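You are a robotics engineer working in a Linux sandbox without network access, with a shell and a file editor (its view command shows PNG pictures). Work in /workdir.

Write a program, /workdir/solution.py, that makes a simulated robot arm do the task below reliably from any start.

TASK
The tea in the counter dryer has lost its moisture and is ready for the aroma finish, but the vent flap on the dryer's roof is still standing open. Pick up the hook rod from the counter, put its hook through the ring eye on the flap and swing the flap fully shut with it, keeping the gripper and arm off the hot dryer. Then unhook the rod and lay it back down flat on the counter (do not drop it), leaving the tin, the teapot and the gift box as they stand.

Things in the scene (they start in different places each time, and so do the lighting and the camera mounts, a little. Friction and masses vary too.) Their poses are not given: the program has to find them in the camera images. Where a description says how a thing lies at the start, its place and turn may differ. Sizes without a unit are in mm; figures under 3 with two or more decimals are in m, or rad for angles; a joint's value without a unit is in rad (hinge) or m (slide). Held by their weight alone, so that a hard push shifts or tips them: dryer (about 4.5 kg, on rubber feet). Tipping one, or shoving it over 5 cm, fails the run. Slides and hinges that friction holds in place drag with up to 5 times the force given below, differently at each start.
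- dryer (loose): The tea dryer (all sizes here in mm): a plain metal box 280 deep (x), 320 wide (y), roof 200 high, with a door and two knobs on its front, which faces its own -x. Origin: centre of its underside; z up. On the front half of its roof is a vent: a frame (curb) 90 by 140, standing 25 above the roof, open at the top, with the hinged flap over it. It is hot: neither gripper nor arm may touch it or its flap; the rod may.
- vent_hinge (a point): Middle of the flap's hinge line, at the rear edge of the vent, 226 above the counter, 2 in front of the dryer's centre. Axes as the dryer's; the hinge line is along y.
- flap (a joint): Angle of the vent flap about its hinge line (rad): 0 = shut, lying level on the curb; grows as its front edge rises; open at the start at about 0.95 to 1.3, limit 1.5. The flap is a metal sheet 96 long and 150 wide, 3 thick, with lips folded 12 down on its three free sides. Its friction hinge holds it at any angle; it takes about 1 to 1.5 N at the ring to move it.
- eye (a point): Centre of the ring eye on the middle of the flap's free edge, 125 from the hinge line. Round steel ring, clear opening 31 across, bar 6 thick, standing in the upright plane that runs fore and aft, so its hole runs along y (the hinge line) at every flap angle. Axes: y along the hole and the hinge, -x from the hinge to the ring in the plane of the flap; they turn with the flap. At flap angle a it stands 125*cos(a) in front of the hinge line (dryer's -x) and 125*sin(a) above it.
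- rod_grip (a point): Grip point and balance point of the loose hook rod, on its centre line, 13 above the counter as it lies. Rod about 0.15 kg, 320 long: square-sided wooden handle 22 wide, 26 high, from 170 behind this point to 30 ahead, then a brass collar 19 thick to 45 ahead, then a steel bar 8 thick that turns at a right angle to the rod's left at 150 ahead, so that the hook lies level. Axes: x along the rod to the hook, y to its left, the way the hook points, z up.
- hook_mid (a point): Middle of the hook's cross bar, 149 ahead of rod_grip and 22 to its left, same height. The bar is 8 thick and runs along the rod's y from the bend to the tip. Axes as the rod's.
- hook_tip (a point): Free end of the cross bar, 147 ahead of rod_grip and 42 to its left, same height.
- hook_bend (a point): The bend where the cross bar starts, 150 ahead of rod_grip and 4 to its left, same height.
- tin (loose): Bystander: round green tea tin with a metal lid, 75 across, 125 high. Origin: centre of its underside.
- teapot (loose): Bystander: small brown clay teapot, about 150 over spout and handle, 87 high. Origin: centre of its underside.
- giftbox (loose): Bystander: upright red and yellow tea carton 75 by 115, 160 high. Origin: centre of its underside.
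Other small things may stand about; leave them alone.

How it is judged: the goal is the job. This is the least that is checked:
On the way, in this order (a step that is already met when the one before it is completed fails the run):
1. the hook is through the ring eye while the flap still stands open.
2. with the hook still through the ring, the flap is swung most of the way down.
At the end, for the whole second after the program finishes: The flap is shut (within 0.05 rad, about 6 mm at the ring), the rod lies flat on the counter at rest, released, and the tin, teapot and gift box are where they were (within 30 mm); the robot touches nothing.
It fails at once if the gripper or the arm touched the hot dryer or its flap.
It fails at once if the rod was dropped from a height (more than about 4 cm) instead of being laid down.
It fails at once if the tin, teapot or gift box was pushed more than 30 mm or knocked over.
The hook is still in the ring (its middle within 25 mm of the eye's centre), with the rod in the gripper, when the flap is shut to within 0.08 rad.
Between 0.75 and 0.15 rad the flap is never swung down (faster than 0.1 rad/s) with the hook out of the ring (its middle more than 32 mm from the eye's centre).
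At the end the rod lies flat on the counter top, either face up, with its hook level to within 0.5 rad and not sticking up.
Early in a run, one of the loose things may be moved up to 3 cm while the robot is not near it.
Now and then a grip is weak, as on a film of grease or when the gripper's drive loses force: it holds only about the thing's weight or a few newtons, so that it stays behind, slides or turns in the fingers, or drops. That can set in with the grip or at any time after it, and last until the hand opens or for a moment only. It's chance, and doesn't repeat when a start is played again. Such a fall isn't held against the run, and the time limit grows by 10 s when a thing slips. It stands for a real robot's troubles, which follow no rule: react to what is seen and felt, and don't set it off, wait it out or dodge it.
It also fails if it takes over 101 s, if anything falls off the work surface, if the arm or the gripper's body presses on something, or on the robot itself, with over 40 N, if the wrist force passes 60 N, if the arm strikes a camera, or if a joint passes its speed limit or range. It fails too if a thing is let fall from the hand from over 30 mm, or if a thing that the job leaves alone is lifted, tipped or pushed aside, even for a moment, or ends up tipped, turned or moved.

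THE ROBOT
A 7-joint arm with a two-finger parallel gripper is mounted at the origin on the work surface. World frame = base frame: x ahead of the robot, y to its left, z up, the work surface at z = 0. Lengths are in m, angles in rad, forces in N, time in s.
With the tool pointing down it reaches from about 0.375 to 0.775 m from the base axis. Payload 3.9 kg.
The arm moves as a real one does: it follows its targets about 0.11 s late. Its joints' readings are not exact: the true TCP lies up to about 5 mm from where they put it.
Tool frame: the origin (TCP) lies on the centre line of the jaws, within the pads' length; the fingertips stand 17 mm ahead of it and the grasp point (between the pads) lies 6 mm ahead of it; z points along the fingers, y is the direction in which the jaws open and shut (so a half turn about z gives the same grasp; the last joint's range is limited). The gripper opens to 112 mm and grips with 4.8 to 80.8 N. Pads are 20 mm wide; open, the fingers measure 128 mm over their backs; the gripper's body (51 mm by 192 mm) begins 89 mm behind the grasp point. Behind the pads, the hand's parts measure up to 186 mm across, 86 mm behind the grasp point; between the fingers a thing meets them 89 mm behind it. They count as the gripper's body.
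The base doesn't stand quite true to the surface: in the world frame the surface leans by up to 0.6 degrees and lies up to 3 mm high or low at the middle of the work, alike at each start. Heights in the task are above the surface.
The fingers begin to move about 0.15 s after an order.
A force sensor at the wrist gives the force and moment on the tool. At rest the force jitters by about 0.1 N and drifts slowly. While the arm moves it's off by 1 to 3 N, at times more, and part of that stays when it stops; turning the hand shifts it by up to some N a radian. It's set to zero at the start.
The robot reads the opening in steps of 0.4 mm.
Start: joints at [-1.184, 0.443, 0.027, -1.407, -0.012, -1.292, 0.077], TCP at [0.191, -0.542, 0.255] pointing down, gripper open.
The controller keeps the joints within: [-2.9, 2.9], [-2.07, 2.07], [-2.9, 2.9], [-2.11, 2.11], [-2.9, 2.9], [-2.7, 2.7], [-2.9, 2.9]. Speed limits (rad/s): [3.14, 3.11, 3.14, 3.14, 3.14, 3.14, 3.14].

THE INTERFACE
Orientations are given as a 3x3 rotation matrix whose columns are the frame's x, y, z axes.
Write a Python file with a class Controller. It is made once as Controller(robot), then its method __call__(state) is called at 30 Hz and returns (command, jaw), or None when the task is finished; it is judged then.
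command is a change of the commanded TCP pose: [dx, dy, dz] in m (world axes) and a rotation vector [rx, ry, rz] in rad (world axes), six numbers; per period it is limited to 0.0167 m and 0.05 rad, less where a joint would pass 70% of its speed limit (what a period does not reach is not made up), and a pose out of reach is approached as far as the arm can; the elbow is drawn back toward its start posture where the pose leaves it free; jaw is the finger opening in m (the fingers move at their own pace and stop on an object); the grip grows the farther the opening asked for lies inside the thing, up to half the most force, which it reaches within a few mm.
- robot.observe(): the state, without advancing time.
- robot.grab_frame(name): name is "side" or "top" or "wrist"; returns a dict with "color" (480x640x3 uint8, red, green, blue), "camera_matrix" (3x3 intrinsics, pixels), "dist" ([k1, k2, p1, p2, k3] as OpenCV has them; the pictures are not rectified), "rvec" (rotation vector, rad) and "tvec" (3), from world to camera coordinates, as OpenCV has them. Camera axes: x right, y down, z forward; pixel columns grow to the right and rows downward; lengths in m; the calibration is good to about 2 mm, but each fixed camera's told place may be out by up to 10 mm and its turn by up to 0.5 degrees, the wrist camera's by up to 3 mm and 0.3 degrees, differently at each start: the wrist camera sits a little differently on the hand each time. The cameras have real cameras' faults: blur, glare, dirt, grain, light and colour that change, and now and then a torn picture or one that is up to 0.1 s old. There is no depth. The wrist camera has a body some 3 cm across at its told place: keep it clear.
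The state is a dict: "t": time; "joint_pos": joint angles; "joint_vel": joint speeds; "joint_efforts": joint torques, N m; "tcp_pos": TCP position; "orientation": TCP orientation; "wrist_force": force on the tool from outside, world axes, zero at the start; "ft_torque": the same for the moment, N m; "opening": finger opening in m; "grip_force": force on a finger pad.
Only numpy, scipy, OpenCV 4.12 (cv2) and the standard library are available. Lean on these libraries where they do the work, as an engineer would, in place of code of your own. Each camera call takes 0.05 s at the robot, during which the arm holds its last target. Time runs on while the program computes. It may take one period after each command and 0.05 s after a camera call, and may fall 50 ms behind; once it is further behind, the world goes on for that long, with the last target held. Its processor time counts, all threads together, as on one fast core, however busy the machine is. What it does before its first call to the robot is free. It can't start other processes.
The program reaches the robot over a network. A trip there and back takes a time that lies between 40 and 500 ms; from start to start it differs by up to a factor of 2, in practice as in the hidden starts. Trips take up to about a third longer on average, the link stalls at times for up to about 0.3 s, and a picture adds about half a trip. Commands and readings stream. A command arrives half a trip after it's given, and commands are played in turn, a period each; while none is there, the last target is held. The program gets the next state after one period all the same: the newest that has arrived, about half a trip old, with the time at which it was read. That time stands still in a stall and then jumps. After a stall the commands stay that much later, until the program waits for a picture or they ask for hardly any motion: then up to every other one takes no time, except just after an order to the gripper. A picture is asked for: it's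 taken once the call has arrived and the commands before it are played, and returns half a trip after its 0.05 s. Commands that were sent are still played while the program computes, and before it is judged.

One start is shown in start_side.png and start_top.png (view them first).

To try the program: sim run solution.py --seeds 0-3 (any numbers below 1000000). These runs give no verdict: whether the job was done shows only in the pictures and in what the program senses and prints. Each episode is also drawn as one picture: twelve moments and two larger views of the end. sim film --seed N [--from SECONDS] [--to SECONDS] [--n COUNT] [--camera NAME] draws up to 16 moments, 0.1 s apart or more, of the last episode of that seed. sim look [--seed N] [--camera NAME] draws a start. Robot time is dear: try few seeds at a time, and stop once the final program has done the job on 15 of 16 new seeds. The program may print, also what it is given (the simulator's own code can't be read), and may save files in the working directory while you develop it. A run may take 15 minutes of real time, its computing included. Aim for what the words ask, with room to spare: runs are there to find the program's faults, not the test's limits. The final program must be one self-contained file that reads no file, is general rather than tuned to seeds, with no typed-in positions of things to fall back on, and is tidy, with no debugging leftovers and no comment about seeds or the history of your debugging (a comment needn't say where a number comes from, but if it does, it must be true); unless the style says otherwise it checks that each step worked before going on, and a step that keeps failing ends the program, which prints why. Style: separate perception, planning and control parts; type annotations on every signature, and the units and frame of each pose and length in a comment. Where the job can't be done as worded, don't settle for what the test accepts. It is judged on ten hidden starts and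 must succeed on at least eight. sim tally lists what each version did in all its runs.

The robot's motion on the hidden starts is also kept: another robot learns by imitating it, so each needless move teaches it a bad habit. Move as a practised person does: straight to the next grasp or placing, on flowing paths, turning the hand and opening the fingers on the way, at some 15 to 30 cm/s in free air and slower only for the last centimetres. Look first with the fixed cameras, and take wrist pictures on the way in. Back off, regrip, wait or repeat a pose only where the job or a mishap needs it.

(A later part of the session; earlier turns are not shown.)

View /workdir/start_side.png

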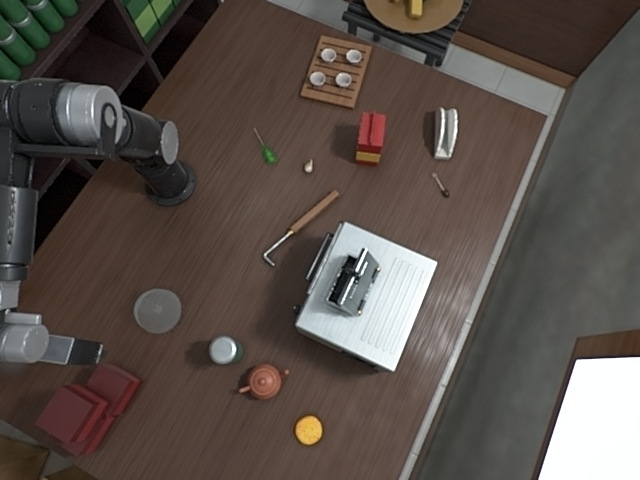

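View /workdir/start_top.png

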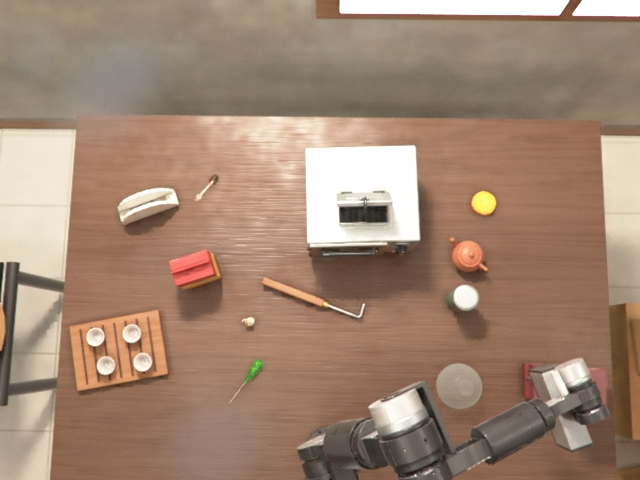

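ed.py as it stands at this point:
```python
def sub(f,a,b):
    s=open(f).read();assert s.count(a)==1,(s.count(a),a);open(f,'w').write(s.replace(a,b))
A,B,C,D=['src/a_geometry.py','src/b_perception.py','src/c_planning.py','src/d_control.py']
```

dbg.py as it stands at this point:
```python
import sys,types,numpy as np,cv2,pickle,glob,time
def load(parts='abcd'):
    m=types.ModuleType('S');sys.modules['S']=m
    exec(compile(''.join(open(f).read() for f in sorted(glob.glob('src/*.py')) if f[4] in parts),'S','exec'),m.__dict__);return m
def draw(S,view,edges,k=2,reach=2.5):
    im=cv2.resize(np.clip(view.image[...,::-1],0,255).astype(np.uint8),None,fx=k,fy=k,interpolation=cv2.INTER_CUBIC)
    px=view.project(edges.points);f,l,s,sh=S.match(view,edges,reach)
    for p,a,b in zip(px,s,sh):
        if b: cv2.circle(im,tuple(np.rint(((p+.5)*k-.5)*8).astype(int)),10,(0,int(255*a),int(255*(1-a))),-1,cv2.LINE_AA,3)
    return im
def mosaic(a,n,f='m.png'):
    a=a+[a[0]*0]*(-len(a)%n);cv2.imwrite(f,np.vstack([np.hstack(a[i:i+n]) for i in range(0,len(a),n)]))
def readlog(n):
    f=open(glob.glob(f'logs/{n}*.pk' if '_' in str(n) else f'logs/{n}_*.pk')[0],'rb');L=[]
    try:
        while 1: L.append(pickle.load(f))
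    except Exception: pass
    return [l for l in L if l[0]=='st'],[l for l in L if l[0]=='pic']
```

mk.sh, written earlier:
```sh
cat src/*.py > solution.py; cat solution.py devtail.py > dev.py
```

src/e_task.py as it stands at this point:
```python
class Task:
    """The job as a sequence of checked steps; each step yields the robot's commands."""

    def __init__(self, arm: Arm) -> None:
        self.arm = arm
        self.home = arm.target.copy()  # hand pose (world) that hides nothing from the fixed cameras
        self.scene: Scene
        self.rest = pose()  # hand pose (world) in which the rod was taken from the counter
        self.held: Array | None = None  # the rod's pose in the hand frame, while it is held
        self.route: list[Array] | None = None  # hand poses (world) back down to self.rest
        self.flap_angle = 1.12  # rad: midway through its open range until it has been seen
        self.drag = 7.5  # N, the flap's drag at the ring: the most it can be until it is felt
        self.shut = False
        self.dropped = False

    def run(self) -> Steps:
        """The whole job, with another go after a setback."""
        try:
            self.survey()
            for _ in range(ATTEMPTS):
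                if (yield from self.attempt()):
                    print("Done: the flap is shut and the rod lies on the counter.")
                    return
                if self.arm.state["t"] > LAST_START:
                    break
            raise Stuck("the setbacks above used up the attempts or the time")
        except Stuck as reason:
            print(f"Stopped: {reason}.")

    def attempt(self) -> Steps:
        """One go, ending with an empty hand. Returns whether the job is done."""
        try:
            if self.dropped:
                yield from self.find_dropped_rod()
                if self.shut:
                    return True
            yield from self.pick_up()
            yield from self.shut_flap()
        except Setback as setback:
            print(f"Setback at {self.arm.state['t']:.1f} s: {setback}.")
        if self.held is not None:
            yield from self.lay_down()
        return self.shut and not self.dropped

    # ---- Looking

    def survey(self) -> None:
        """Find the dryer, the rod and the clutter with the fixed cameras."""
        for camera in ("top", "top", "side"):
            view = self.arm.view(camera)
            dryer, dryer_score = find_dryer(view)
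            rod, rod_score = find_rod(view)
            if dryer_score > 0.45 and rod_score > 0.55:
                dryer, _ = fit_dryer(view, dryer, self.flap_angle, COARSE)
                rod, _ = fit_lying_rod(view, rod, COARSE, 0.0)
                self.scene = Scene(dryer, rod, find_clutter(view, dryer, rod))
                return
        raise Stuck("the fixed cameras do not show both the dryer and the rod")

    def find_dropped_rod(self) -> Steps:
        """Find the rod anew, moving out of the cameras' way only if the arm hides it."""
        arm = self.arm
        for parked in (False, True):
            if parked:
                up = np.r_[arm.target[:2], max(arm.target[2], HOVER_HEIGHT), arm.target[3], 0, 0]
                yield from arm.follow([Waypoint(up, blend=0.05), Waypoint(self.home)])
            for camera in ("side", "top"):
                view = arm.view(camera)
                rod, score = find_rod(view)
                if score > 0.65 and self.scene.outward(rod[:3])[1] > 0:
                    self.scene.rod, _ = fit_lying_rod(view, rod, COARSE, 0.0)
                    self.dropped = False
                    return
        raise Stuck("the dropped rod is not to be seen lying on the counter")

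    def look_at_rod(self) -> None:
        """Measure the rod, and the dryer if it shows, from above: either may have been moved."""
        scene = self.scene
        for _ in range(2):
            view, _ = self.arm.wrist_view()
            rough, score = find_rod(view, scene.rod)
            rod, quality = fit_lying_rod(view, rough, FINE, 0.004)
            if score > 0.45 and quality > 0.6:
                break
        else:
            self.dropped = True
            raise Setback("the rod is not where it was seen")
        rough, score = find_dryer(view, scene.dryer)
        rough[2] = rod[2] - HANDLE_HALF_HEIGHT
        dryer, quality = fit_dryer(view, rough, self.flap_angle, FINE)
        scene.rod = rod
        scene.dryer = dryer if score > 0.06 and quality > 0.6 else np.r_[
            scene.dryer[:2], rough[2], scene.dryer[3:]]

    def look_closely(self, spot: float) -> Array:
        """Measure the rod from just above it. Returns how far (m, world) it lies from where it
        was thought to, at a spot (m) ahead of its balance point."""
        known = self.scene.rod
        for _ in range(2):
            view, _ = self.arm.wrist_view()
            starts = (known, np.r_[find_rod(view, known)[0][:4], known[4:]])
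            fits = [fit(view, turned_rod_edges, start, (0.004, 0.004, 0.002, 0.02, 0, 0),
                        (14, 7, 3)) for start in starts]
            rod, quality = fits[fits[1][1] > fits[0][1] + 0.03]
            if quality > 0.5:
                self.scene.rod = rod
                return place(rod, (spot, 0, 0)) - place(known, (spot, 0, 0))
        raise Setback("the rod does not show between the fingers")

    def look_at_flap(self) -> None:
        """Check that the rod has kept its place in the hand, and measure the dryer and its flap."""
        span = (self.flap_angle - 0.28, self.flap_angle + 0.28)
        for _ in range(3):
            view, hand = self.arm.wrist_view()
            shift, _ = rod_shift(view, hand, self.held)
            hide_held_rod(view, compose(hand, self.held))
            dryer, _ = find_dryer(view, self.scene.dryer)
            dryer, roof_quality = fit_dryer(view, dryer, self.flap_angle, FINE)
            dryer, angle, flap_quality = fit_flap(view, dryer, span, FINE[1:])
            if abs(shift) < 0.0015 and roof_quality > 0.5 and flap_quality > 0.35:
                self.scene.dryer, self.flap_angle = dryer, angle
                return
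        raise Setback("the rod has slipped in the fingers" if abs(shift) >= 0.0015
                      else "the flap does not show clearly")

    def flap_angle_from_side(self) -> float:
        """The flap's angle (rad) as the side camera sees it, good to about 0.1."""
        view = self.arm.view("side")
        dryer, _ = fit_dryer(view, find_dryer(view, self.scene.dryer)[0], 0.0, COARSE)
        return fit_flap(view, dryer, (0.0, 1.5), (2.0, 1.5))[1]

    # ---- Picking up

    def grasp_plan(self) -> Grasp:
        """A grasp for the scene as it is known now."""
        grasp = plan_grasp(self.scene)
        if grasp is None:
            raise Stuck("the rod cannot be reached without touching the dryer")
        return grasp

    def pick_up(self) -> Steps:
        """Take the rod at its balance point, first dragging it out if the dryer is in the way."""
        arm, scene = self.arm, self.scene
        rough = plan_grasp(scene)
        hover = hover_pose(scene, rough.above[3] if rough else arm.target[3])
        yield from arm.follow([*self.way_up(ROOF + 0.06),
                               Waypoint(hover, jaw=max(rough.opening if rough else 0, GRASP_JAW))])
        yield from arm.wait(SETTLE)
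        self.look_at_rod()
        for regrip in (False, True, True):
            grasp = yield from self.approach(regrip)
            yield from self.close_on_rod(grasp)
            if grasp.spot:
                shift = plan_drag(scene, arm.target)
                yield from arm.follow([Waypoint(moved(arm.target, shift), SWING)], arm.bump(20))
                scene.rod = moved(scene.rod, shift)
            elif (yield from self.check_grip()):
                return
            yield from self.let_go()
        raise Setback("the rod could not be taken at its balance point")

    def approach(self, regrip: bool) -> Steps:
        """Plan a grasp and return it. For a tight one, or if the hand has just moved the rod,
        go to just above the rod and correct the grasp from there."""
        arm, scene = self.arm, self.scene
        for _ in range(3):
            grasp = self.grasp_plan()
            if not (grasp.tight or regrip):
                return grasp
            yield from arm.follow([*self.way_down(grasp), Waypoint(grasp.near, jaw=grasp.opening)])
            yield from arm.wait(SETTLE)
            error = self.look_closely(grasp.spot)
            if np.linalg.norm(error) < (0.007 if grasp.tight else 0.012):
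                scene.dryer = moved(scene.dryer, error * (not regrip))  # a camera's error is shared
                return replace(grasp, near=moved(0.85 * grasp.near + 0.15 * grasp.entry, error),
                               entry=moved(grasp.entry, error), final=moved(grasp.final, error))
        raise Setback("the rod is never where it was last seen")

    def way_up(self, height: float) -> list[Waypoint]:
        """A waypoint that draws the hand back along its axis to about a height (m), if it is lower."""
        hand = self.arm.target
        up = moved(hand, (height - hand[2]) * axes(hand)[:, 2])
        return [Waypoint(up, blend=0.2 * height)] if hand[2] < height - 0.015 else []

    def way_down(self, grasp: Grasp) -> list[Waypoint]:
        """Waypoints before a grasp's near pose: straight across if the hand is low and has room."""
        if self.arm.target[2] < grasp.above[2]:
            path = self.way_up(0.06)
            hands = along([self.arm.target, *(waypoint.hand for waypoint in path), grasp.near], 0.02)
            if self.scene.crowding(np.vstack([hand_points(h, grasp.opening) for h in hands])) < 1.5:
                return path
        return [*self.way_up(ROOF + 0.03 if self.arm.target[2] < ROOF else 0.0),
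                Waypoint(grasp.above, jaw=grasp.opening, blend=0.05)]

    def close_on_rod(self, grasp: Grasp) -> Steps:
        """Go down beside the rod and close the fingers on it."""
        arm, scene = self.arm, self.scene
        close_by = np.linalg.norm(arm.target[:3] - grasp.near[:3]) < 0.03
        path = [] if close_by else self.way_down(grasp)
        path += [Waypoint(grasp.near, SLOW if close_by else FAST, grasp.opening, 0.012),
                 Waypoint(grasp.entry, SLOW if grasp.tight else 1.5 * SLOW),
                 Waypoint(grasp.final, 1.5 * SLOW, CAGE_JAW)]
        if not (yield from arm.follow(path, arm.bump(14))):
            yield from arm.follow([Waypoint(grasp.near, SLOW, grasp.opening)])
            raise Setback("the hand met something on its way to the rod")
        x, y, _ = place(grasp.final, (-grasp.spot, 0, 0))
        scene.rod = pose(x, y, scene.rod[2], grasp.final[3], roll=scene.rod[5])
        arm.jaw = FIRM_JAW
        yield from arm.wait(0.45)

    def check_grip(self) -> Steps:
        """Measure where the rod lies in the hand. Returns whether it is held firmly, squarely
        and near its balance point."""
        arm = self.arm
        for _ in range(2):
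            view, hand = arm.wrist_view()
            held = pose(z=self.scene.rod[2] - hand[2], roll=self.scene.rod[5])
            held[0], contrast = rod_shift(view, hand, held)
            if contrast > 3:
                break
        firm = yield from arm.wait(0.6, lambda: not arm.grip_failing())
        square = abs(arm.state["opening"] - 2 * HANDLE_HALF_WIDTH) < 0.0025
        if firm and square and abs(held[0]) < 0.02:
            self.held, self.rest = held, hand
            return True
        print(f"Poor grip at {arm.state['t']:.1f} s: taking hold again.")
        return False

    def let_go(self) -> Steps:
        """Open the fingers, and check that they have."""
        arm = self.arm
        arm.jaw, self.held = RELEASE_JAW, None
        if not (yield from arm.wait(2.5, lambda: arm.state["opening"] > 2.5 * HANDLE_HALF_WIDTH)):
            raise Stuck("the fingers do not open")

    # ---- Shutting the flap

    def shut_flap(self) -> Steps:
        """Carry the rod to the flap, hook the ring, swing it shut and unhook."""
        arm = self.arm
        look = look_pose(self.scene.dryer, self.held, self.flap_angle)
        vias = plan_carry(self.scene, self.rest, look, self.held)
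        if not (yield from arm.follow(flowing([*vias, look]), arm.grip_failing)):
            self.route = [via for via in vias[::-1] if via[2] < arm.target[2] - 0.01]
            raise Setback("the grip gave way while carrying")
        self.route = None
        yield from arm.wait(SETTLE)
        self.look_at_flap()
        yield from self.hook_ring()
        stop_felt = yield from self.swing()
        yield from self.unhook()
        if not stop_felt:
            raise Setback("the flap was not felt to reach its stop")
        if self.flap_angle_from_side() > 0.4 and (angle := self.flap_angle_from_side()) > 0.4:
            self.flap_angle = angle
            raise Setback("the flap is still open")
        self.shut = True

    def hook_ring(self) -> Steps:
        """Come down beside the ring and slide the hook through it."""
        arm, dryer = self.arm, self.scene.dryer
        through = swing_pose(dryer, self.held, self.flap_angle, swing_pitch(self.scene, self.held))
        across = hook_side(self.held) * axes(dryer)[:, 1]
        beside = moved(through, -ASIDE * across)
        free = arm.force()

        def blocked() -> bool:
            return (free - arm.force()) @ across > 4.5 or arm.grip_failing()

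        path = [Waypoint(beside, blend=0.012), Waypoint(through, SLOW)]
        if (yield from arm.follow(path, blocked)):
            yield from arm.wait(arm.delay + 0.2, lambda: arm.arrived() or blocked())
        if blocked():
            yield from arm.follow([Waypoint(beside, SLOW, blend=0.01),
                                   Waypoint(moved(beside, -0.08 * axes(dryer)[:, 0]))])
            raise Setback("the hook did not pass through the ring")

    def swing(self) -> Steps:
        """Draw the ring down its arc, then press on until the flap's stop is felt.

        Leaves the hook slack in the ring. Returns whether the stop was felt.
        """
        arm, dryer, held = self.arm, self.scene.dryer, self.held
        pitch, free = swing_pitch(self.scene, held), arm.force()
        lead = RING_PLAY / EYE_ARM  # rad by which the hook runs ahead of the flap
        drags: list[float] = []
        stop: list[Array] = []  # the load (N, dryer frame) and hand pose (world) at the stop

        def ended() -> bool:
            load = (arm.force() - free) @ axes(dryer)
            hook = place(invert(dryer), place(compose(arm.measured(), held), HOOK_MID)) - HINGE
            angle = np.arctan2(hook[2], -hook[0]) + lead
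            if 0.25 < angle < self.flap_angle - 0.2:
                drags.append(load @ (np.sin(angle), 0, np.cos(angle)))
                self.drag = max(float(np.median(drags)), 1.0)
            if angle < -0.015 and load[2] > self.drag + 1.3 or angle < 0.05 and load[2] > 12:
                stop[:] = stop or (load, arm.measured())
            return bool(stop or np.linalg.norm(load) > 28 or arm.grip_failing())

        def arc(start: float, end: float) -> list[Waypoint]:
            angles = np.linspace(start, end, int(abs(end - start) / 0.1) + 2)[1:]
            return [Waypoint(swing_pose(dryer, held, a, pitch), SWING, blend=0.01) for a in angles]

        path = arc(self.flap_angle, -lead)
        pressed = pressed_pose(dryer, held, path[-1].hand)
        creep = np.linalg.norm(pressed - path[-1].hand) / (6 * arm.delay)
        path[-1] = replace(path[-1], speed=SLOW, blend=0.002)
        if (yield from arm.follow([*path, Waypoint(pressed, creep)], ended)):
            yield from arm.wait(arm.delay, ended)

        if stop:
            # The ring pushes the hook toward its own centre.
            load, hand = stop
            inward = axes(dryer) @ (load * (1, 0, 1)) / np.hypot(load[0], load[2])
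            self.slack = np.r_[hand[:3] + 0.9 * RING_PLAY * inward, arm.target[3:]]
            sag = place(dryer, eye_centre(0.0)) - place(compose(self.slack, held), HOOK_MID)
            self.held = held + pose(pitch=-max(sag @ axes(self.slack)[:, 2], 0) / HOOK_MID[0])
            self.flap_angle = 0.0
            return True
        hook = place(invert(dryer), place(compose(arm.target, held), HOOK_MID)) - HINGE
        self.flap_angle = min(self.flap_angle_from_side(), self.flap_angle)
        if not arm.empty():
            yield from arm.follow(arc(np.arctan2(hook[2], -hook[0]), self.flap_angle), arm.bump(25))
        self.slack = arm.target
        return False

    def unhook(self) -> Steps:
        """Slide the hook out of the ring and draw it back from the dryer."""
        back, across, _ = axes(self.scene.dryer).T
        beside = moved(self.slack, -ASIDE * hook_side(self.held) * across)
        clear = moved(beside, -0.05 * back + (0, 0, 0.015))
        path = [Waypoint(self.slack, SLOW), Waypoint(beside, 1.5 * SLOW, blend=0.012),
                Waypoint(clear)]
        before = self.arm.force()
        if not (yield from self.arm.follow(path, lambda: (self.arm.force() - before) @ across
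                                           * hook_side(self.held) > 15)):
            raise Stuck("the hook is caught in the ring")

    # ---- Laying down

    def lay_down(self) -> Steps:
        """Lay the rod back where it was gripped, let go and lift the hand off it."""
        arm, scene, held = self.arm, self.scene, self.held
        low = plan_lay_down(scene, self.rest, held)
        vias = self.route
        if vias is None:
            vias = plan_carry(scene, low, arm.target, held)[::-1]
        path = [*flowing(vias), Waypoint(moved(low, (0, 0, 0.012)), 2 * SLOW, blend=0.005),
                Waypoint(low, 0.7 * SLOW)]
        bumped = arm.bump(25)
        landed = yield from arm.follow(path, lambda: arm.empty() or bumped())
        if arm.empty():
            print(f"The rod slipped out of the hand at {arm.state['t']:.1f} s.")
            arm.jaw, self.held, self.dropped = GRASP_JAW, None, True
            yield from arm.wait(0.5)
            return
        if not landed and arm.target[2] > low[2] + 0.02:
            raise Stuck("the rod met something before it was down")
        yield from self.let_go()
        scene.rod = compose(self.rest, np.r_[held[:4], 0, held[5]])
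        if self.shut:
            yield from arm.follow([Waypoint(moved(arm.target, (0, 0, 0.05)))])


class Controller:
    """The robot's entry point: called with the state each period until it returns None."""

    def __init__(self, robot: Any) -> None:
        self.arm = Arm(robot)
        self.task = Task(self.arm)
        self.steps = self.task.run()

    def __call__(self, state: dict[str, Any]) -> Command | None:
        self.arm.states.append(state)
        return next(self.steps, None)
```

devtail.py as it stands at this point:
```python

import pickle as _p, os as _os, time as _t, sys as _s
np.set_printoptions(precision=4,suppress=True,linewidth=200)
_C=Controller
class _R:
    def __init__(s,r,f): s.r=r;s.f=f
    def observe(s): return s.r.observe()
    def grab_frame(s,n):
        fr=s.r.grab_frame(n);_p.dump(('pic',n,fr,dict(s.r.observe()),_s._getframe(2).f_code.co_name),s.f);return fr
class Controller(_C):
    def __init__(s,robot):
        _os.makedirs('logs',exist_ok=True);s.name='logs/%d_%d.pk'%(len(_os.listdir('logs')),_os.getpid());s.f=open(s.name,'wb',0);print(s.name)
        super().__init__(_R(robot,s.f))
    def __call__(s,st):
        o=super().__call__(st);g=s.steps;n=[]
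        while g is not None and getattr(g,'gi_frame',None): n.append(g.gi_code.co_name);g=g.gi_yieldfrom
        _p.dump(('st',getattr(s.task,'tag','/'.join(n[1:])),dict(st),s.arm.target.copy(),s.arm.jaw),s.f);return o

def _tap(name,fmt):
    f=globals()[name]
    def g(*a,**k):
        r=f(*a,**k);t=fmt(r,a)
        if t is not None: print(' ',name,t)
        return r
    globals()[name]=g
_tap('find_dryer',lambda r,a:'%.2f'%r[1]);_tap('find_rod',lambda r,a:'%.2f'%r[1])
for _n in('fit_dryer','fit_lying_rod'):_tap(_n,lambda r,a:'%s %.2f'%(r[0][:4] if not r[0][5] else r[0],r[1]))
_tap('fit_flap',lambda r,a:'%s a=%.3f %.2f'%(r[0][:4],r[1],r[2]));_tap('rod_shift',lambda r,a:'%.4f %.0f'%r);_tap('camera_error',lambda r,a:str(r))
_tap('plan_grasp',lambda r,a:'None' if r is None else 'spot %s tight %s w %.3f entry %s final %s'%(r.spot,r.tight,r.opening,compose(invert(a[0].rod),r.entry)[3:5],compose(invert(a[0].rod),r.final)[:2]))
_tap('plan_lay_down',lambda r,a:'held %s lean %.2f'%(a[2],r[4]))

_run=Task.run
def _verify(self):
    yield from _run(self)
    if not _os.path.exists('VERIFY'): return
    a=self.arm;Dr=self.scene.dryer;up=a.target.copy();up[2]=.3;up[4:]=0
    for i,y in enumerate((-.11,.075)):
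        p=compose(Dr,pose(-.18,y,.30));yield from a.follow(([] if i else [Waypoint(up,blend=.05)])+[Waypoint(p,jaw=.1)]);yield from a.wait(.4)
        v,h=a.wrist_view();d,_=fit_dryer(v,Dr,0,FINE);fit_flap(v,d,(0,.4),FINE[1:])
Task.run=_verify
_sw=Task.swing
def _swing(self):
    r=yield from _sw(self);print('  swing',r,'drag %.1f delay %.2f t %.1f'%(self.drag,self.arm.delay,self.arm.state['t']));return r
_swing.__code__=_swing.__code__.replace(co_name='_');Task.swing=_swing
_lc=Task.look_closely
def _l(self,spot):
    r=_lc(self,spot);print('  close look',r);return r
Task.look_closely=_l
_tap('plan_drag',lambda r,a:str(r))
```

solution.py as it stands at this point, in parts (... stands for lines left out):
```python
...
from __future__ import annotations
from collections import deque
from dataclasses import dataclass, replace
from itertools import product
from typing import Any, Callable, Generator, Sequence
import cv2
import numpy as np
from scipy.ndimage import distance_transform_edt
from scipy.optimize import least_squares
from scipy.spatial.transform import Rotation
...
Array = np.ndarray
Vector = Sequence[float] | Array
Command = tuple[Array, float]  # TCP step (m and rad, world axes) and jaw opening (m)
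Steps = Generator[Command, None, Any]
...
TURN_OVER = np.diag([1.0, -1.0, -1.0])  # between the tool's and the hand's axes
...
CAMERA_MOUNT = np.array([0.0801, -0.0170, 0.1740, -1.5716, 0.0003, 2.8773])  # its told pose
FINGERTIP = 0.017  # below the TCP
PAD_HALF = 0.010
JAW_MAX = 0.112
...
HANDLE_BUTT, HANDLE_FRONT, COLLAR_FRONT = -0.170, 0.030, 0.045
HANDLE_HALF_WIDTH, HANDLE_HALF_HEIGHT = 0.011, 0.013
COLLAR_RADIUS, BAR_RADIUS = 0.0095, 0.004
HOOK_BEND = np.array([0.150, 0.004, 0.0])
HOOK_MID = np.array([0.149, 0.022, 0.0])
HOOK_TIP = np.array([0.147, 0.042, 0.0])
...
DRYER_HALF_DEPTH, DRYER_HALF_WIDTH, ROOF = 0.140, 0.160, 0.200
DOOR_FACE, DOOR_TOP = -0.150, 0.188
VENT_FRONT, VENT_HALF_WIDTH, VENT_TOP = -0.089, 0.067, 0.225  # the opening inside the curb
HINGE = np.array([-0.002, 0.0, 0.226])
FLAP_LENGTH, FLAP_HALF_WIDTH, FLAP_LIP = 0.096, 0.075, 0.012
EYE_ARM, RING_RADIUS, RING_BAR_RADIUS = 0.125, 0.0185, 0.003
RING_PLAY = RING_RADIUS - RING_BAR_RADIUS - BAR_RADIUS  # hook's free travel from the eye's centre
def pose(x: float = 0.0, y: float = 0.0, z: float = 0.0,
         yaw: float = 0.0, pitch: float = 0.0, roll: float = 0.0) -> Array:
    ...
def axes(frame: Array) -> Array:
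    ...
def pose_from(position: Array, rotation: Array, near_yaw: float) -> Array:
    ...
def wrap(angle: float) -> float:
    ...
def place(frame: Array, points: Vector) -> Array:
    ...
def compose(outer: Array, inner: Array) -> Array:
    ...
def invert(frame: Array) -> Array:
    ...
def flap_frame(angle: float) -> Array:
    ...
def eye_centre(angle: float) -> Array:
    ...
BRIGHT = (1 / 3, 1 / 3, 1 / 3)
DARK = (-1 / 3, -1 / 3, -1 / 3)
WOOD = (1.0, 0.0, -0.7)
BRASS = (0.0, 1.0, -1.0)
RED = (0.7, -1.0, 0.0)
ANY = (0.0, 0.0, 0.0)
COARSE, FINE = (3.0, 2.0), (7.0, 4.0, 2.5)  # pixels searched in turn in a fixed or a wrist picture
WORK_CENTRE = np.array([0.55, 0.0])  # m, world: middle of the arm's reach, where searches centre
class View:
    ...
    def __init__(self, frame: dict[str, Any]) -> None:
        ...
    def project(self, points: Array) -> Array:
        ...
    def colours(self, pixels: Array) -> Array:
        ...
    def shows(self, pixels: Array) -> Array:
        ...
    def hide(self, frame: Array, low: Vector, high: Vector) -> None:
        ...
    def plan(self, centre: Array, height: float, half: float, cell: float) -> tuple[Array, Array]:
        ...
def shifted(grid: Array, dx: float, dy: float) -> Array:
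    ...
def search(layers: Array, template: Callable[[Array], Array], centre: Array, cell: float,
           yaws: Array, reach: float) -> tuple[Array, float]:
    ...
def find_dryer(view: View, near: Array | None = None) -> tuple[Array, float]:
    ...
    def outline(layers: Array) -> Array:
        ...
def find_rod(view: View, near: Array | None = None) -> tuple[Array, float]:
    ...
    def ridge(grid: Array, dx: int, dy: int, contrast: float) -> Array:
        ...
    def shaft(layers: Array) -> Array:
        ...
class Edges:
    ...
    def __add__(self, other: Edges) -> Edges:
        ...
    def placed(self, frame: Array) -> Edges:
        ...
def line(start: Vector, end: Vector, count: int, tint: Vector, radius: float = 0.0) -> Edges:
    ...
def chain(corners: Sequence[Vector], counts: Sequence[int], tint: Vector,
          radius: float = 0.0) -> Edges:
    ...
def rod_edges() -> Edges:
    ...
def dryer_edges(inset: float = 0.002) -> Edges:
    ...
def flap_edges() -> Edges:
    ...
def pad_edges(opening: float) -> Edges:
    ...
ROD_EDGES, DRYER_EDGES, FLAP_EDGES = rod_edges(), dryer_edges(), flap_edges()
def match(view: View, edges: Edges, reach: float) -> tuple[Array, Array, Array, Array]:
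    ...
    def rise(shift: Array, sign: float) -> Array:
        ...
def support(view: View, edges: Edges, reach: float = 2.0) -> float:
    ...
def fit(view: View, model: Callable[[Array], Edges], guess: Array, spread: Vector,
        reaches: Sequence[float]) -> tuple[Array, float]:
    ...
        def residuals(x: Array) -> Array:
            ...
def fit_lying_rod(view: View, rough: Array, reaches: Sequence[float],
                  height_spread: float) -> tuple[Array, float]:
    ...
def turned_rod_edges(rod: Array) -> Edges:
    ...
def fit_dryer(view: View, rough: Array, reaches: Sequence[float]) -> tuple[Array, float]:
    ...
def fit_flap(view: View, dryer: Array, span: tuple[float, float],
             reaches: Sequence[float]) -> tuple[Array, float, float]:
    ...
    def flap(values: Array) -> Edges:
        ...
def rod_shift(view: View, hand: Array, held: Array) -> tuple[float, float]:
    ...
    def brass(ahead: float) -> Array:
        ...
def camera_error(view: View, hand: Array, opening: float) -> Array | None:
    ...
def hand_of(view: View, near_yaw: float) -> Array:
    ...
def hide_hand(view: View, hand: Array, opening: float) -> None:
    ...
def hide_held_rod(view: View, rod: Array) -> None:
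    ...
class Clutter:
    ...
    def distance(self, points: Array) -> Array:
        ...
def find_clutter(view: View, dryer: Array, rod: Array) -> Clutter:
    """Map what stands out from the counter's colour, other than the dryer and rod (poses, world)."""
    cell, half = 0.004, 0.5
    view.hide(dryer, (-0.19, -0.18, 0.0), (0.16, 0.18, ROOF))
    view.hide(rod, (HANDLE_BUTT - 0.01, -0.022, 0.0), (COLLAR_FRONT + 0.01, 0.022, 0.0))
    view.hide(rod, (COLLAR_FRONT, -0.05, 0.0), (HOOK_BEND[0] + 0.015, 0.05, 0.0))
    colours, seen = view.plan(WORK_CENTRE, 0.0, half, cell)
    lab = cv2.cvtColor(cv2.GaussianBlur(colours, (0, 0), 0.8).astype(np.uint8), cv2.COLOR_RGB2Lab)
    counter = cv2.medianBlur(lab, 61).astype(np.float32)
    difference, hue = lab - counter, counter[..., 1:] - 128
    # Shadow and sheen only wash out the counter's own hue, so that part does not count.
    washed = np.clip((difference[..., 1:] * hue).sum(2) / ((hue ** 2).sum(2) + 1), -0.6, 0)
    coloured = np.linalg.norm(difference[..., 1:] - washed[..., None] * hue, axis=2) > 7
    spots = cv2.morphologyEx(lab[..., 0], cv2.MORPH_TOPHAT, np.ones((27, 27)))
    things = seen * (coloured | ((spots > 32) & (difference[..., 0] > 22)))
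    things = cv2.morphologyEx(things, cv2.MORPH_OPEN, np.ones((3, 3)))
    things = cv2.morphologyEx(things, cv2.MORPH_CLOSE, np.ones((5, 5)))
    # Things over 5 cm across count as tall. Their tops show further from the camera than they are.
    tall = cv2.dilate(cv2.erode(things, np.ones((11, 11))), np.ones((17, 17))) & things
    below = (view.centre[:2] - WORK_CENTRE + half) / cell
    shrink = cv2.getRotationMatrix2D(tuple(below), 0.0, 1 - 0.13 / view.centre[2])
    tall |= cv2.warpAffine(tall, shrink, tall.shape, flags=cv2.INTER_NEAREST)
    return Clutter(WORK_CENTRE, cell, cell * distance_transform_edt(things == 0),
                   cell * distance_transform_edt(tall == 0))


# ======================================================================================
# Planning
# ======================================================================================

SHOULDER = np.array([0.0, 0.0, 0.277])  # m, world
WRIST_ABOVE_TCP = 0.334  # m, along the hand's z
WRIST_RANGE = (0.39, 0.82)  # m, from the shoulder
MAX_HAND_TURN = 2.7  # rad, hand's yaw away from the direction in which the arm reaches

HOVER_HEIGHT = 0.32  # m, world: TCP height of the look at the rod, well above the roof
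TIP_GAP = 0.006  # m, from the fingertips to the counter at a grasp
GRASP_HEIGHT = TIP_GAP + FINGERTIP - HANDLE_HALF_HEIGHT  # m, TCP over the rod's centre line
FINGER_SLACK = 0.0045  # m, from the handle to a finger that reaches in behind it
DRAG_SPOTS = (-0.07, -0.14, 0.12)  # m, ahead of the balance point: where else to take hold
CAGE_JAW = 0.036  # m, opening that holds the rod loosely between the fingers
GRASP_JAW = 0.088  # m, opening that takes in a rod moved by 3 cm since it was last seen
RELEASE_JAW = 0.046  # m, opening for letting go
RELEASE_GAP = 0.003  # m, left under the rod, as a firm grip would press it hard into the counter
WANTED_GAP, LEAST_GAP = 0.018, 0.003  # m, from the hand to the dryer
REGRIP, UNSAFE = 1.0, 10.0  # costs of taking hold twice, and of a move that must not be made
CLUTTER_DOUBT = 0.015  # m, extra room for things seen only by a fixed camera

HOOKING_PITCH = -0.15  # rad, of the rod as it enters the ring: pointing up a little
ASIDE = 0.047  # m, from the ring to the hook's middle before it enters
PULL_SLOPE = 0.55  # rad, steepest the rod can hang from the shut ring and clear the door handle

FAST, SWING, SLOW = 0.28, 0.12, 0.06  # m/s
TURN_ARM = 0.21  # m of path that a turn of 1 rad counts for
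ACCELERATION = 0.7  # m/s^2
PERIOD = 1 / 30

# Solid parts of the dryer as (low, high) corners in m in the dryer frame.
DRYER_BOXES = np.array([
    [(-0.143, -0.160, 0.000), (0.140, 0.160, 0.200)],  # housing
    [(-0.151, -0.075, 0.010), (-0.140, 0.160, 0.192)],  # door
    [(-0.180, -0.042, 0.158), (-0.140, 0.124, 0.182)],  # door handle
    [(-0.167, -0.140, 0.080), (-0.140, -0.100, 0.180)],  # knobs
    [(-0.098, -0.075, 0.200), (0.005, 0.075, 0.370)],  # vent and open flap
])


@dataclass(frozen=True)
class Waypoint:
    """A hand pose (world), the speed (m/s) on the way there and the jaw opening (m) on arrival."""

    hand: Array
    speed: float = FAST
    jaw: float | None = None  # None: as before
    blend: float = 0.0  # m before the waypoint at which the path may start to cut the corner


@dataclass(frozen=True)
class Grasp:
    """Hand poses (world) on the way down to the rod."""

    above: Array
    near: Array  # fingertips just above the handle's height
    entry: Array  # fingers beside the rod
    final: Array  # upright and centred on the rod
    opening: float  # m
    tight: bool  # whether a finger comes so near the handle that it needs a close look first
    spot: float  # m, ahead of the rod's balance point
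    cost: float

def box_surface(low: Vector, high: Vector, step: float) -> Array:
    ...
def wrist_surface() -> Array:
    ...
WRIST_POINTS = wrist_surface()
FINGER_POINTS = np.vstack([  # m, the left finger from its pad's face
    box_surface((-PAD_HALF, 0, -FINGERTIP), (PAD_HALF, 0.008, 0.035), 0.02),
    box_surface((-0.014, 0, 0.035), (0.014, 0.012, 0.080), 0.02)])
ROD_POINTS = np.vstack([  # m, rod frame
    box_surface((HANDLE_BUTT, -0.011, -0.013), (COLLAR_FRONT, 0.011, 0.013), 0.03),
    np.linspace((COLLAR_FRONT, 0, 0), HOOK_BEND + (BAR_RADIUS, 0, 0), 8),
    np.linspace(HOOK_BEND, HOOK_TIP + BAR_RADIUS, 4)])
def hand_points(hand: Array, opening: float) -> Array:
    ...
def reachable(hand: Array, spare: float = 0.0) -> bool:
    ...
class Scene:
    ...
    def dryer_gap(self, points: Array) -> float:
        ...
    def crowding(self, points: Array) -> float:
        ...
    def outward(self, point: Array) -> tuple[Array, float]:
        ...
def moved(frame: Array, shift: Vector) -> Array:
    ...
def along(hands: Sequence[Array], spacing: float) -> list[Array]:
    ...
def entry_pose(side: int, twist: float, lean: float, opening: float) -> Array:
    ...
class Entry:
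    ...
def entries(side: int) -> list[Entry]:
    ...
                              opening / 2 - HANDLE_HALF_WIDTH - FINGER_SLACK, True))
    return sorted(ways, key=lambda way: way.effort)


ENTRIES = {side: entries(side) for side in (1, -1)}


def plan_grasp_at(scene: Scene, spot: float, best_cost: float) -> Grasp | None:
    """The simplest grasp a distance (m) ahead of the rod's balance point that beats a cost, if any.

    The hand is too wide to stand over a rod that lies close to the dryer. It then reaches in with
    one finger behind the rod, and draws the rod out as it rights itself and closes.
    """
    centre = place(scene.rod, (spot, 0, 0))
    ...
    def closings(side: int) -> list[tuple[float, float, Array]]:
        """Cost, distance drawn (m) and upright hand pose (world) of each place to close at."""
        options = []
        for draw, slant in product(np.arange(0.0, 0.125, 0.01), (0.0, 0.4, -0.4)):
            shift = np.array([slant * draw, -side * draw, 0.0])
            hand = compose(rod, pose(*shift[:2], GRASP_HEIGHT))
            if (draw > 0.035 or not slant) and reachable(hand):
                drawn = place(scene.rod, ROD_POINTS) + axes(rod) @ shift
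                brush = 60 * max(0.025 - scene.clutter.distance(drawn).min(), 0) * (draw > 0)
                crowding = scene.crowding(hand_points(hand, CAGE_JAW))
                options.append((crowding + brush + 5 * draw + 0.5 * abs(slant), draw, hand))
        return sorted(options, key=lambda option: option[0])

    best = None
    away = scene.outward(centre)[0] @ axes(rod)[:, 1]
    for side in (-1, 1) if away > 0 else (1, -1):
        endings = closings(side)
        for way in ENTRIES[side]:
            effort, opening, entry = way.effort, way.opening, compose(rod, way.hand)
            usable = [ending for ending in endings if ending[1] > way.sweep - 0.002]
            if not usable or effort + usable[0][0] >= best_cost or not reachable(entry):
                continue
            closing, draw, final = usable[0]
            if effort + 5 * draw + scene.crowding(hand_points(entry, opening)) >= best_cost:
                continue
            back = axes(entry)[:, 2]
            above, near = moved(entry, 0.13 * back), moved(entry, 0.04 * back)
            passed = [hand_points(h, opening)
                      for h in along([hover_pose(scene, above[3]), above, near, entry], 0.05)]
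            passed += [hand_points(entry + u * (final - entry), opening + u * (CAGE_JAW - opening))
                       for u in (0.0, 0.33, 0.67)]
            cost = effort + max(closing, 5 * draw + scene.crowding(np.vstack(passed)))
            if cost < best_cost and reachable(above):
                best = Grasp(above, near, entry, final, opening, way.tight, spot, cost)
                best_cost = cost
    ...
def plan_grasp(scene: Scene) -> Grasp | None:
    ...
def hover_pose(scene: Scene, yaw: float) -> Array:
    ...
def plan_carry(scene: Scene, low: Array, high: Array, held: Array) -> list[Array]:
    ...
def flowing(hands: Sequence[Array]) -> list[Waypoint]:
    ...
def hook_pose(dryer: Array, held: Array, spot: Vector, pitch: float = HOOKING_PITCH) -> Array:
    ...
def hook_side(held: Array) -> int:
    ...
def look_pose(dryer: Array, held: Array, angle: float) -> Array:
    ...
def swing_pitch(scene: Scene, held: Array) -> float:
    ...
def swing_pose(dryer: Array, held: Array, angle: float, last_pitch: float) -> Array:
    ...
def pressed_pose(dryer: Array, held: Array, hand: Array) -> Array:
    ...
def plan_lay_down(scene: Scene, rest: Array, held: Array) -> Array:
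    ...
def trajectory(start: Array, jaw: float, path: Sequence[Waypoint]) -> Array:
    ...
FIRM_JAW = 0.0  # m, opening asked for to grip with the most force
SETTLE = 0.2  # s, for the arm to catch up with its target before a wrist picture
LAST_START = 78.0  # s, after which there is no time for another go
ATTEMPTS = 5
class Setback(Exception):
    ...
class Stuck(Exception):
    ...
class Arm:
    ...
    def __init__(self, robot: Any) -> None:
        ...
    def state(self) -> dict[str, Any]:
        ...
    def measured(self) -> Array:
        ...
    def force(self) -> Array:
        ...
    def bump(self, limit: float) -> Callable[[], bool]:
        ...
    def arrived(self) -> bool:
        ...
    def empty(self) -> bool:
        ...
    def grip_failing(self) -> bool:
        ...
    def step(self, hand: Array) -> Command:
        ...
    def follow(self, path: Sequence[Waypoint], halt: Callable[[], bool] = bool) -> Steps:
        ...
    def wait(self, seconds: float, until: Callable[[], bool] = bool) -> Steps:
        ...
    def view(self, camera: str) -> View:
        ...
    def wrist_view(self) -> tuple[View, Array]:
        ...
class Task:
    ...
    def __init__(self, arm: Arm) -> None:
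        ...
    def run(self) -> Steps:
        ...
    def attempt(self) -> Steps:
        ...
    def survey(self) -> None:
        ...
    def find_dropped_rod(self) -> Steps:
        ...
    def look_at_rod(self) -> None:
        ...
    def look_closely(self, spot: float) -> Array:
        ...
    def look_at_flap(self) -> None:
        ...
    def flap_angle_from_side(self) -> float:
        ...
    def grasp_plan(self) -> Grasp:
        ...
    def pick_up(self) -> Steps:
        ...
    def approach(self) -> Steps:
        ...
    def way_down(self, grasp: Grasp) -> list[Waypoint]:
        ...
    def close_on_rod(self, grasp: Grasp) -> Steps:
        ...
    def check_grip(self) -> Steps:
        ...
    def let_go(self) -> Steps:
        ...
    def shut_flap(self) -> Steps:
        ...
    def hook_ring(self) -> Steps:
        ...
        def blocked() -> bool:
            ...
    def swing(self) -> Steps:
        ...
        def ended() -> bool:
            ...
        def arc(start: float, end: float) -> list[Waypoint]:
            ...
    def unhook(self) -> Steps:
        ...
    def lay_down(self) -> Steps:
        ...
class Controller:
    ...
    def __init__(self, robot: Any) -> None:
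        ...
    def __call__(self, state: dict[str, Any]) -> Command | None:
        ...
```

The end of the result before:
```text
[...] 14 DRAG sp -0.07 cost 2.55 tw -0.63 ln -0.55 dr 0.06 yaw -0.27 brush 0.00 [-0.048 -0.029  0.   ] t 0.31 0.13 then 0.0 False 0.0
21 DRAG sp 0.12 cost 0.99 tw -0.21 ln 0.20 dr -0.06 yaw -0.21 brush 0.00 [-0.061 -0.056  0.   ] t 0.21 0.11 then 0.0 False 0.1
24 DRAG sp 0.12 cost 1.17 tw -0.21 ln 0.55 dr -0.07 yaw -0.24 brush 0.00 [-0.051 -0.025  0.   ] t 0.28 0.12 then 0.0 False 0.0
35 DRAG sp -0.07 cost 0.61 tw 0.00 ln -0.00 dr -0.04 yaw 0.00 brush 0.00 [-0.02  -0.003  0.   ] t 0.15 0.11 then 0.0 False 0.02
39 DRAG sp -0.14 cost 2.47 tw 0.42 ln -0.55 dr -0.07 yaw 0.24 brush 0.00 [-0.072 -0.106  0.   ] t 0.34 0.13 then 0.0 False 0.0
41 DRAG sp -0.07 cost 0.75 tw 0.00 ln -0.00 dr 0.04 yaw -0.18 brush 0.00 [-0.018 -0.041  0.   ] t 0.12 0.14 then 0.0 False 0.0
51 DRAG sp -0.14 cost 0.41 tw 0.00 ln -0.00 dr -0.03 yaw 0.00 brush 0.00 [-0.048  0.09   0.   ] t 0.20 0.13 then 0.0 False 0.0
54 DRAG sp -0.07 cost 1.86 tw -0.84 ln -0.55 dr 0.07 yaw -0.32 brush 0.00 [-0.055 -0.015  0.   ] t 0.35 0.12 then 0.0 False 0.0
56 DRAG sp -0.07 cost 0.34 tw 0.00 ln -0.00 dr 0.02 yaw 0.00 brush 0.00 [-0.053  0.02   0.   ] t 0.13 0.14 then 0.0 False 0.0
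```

```bash
cd /workdir; python3 - <<'E'
from ed import *
E_='src/e_task.py'
sub(E_,'''        self.scene: Scene
''','''        self.scene: Scene
        self.first_side: View | None = None  # kept for as long as the dryer may yet be moved
''')
sub(E_,'''        for camera in ("top", "top", "side"):
            view = self.arm.view(camera)
''','''        self.first_side = self.arm.view("side")
        for camera in ("top", "top", "side"):
            view = self.arm.view(camera)
''')
sub(E_,'''        scene.rod = rod
        scene.dryer = dryer if score > 0.06 and quality > 0.6 else np.r_[
            scene.dryer[:2], rough[2], scene.dryer[3:]]
''','''        if score < 0.06 or quality < 0.6:
            dryer = np.r_[scene.dryer[:2], rough[2], scene.dryer[3:]]
        elif np.linalg.norm((dryer - scene.dryer - rod + scene.rod)[:2]) > 0.012:
            self.first_side = None  # only one thing gets moved, and that has happened
        scene.rod, scene.dryer = rod, dryer

    def dryer_from_side(self, view: View) -> Array:
        """The dryer's pose (world) in a side picture; it carries that camera's error."""
        return fit_dryer(view, find_dryer(view, self.scene.dryer)[0], 0.0, COARSE)[0]

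    def dryer_shift(self) -> Array:
        """How far (m, world) the dryer has been moved since the first side picture."""
        first, self.first_side = self.first_side, None
        return (self.dryer_from_side(self.arm.view("side")) - self.dryer_from_side(first))[:3]
''')
sub(E_,'''        dryer, _ = fit_dryer(view, find_dryer(view, self.scene.dryer)[0], 0.0, COARSE)
        return fit_flap(view, dryer, (0.0''','''        return fit_flap(view, self.dryer_from_side(view), (0.0''')
s=open(E_).read();a=s.index("    def approach");b=s.index("    def way_up")
s=s[:a]+'''    def approach(self, regrip: bool) -> Steps:
        """Plan a grasp and return it.

        The hand first stops just above the rod to correct the grasp if it is a tight one, if the
        hand has moved the rod, or if the dryer could still be moved into its way.
        """
        arm, scene = self.arm, self.scene
        for _ in range(3):
            grasp = self.grasp_plan()
            wary = self.first_side is not None and grasp.gap < SHOVE + LEAST_GAP
            if not (grasp.tight or regrip or wary):
                return grasp
            off = scene.outward(grasp.near[:3])[0] * wary * (SHOVE + LEAST_GAP - grasp.gap)
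            stop = replace(grasp, above=moved(grasp.above, off), near=moved(grasp.near, off))
            yield from arm.follow([*self.way_down(stop), Waypoint(stop.near, jaw=grasp.opening)])
            yield from arm.wait(SETTLE)
            error = self.look_closely(grasp.spot)
            if wary and np.linalg.norm(shift := self.dryer_shift()) > 0.005:
                scene.dryer = moved(scene.dryer, shift)
            elif np.linalg.norm(error) < (0.007 if grasp.tight else 0.012):
                scene.dryer = moved(scene.dryer, error * (not regrip))  # a camera's error is shared
                return replace(grasp, near=moved(0.85 * grasp.near + 0.15 * grasp.entry, error),
                               entry=moved(grasp.entry, error), final=moved(grasp.final, error))
        raise Setback("the rod is never where it was last seen")

'''+s[b:]
open(E_,'w').write(s)
sub(E_,"grasp.near[:3]) < 0.03\n","grasp.near[:3]) < 0.045\n")
sub(E_,'''            yield from self.close_on_rod(grasp)
            if grasp.spot:''','''            self.first_side = None
            yield from self.close_on_rod(grasp)
            if grasp.spot:''')
sub(C,"    cost: float\n","    gap: float  # m, least distance of the hand from the dryer on the way\n    cost: float\n")
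sub(C,'''            cost = effort + max(closing, 5 * draw + scene.crowding(np.vstack(passed)))
''','''            points = np.vstack([*passed, hand_points(final, CAGE_JAW)])
            cost = effort + max(closing, 5 * draw + scene.crowding(points))
''')
sub(C,"best = Grasp(above, near, entry, final, opening, way.tight, spot, cost)","best = Grasp(above, near, entry, final, opening, way.tight, spot,\n                             scene.dryer_gap(points), cost)")
sub(C,"CLUTTER_DOUBT =","SHOVE = 0.03  # m, by which the rod or the dryer may be moved early on\nCLUTTER_DOUBT =")
s=open('devtail.py').read().replace("'spot %s tight %s w","'gap %.3f spot %s tight %s w").replace("%(r.spot,r.tight","%(r.gap,r.spot,r.tight")+'''
_ds=Task.dryer_shift
def _d(self):
    r=_ds(self);print('  dryer shift',r);return r
Task.dryer_shift=_d
'''
open('devtail.py','w').write(s)
E
cat > gap.py <<'E'
from dbg import *
import re
S=load('abc')
for o in sys.argv[1:]:
  for blk in re.split(r'\n(?=seed \d+: )','\n'+open(o).read())[1:]:
    n=re.search(r'logs/(\d+_\d+)',blk)[1];m=re.findall(r'fit_flap \[(.*?)\] a=(1\.|0\.9)',blk)
    if not m: print(blk.split('\n')[0],'no flap fit');continue
    D=S.pose(*map(float,m[0][0].split()));st,pics=readlog(n);sc=S.Scene(D,D,None)
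    g=[(round(sc.dryer_gap(S.hand_points(S.pose_from(s['tcp_pos'],s['orientation']@S.TURN_OVER,0),s['opening'])),4),s['t'],tag[12:]) for _,tag,s,_,_ in st if tag.count('/')>1 and s['t']>5]
    F=[(round(float(np.linalg.norm(b[2]['wrist_force']-a[2]['wrist_force'])),1),b[2]['t'],b[1][12:]) for a,b in zip(st,st[12:])]
    print(blk.split('\n')[0][:26],n,'gap',min(g),'dF',max(F))
E
rm VERIFY; sh mk.sh; for s in 24 21 62 100; do sim run dev.py --seeds $s --film > o$s.txt & done; wait; cat o24.txt o21.txt o62.txt o100.txt | grep -v 'find_\|drawn\|1 run\|printed'; python3 gap.py o24.txt o21.txt o62.txt o100.txt
```

```text
seed 24: ran (6.33 s, 0.95 s of it while the program computed)
  peaks (forces smoothed over 0.04 s; joint_speed as a share of its limit): {'wrist_N': 1.04, 'joint_speed': 0.29}
    logs/7_24556.pk
      fit_dryer [0.7115 0.0495 0.     0.0017] 0.99
      fit_lying_rod [ 0.5217  0.0027  0.013  -1.612 ] 0.93
      plan_grasp gap 0.019 spot 0.12 tight True w 0.112 entry [-0.21  0.55] final [ 0.12 -0.07]
      camera_error [-0.0025 -0.0029 -0.0013]
      fit_lying_rod [ 0.559  -0.0125  0.0101 -1.6209] 0.90
      fit_dryer [ 0.7244  0.0357 -0.0029  0.0117] 0.82
      plan_grasp None
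    Stopped: the rod cannot be reached without touching the dryer.
seed 21: ran (34.14 s, 1.11 s of it while the program computed)
  peaks (forces smoothed over 0.04 s; joint_speed as a share of its limit): {'wrist_N': 12.4, 'joint_speed': 0.4}
    logs/8_24558.pk
      fit_dryer [ 0.7609  0.0975  0.     -0.2463] 0.99
      fit_lying_rod [ 0.5663  0.2077  0.013  -1.9447] 0.93
      plan_grasp gap 0.018 spot 0.12 tight True w 0.112 entry [-0.21  0.2 ] final [ 0.12 -0.06]
      camera_error [-0.0016 -0.0002 -0.0036]
      fit_lying_rod [ 0.5553  0.1983  0.0086 -1.9471] 0.94
      fit_dryer [ 0.774   0.0984 -0.0044 -0.2536] 0.96
      plan_grasp gap 0.018 spot 0.12 tight True w 0.100 entry [ 0. -0.] final [ 0.12 -0.03]
      close look [ 0.0001 -0.0016 -0.    ]
      plan_drag [-0.0639 -0.0795  0.    ]
      plan_grasp gap 0.017 spot 0.0 tight False w 0.088 entry [ 0. -0.] final [0. 0.]
      close look [ 0.0023  0.0016 -0.0001]
      rod_shift 0.0005 40
      rod_shift 0.0003 20
      fit_dryer [ 0.771   0.0836 -0.0045 -0.2579] 0.96
      fit_flap [ 0.7707  0.084  -0.0052 -0.2551] a=1.177 0.68
      swing True drag 5.1 delay 0.62 t 26.6
      fit_dryer [ 0.7636  0.0816 -0.0052 -0.2426] 0.92
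      fit_flap [ 0.762   0.082  -0.0052 -0.2471] a=0.012 0.81
      plan_lay_down held [ 0.0005  0.     -0.0098  0.     -0.1519  0.    ] lean 0.15
    Done: the flap is shut and the rod lies on the counter.
seed 62: ran (23.91 s, 0.68 s of it while the program computed)
  peaks (forces smoothed over 0.04 s; joint_speed as a share of its limit): {'wrist_N': 10.15, 'joint_speed': 0.34}
    logs/9_24557.pk
      fit_dryer [ 0.7412 -0.0393  0.     -0.1254] 0.99
      fit_lying_rod [ 0.4442  0.0365  0.013  -0.2659] 0.94
      plan_grasp gap 0.029 spot 0.0 tight False w 0.088 entry [-0. -0.] final [0. 0.]
      camera_error [ 0.0018 -0.0011 -0.0009]
      fit_lying_rod [ 0.4415  0.0422  0.0124 -0.2711] 0.96
      fit_dryer [ 0.7599 -0.0479 -0.0006 -0.137 ] 0.65
      plan_grasp gap 0.040 spot 0.0 tight False w 0.088 entry [ 0. -0.] final [ 0. -0.]
      rod_shift 0.0008 16
      rod_shift 0.0013 16
      fit_dryer [ 0.7625 -0.0398 -0.0006 -0.1384] 0.94
      fit_flap [ 0.7627 -0.0391 -0.0009 -0.1377] a=1.060 0.61
      swing True drag 5.8 delay 0.46 t 17.2
      fit_dryer [ 0.7526 -0.0398 -0.0009 -0.1248] 0.98
      fit_flap [ 0.7526 -0.0395 -0.0009 -0.1275] a=0.019 0.68
      plan_lay_down held [ 0.0008  0.     -0.0105  0.     -0.1972  0.    ] lean 0.19
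    Done: the flap is shut and the rod lies on the counter.
seed 100: ran (25.19 s, 0.69 s of it while the program computed)
  peaks (forces smoothed over 0.04 s; joint_speed as a share of its limit): {'wrist_N': 4.07, 'joint_speed': 0.44}
    logs/10_24555.pk
      fit_dryer [ 0.6979 -0.0372  0.     -0.2765] 0.99
      fit_lying_rod [0.4322 0.0721 0.013  1.2021] 0.96
      plan_grasp gap 0.017 spot 0.0 tight False w 0.112 entry [ 0. -0.] final [0.   0.01]
      camera_error [ 0.0018 -0.0007 -0.0018]
      fit_lying_rod [0.4414 0.0895 0.0108 1.1843] 0.95
      fit_dryer [ 0.6879 -0.0144 -0.0022 -0.2726] 0.94
      plan_grasp gap 0.017 spot 0.0 tight True w 0.100 entry [-0. -0.] final [0.   0.04]
      close look [-0.0011 -0.0011  0.    ]
      rod_shift -0.0005 39
      rod_shift 0.0000 29
      fit_dryer [ 0.6879 -0.0141 -0.0022 -0.283 ] 0.97
      fit_flap [ 0.6879 -0.0137 -0.0027 -0.2824] a=1.294 0.76
      swing True drag 1.9 delay 0.52 t 17.8
      fit_dryer [ 0.68   -0.0172 -0.0027 -0.2663] 0.87
      fit_flap [ 0.6801 -0.017  -0.0027 -0.2693] a=0.002 0.39
      plan_lay_down held [-0.0005  0.     -0.0105  0.     -0.0243  0.    ] lean 0.02
    Done: the flap is shut and the rod lies on the counter.
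seed 24: ran (6.33 s, 0.95 s of it while the program computed) no flap fit
seed 21: ran (34.14 s, 1.1 8_24558 gap (0.0033, 7.8083, 'pick_up/approach/wait') dF (14.8, 27.55, 'shut_flap/unhook/follow')
seed 62: ran (23.91 s, 0.6 9_24557 gap (0.0207, 21.6167, 'lay_down/let_go/wait') dF (11.3, 18.1583, 'shut_flap/unhook/follow')
seed 100: ran (25.19 s, 0. 10_24555 gap (0.0164, 8.7333, 'pick_up/close_on_rod/follow') dF (6.5, 22.675, 'lay_down/let_go/wait')
```

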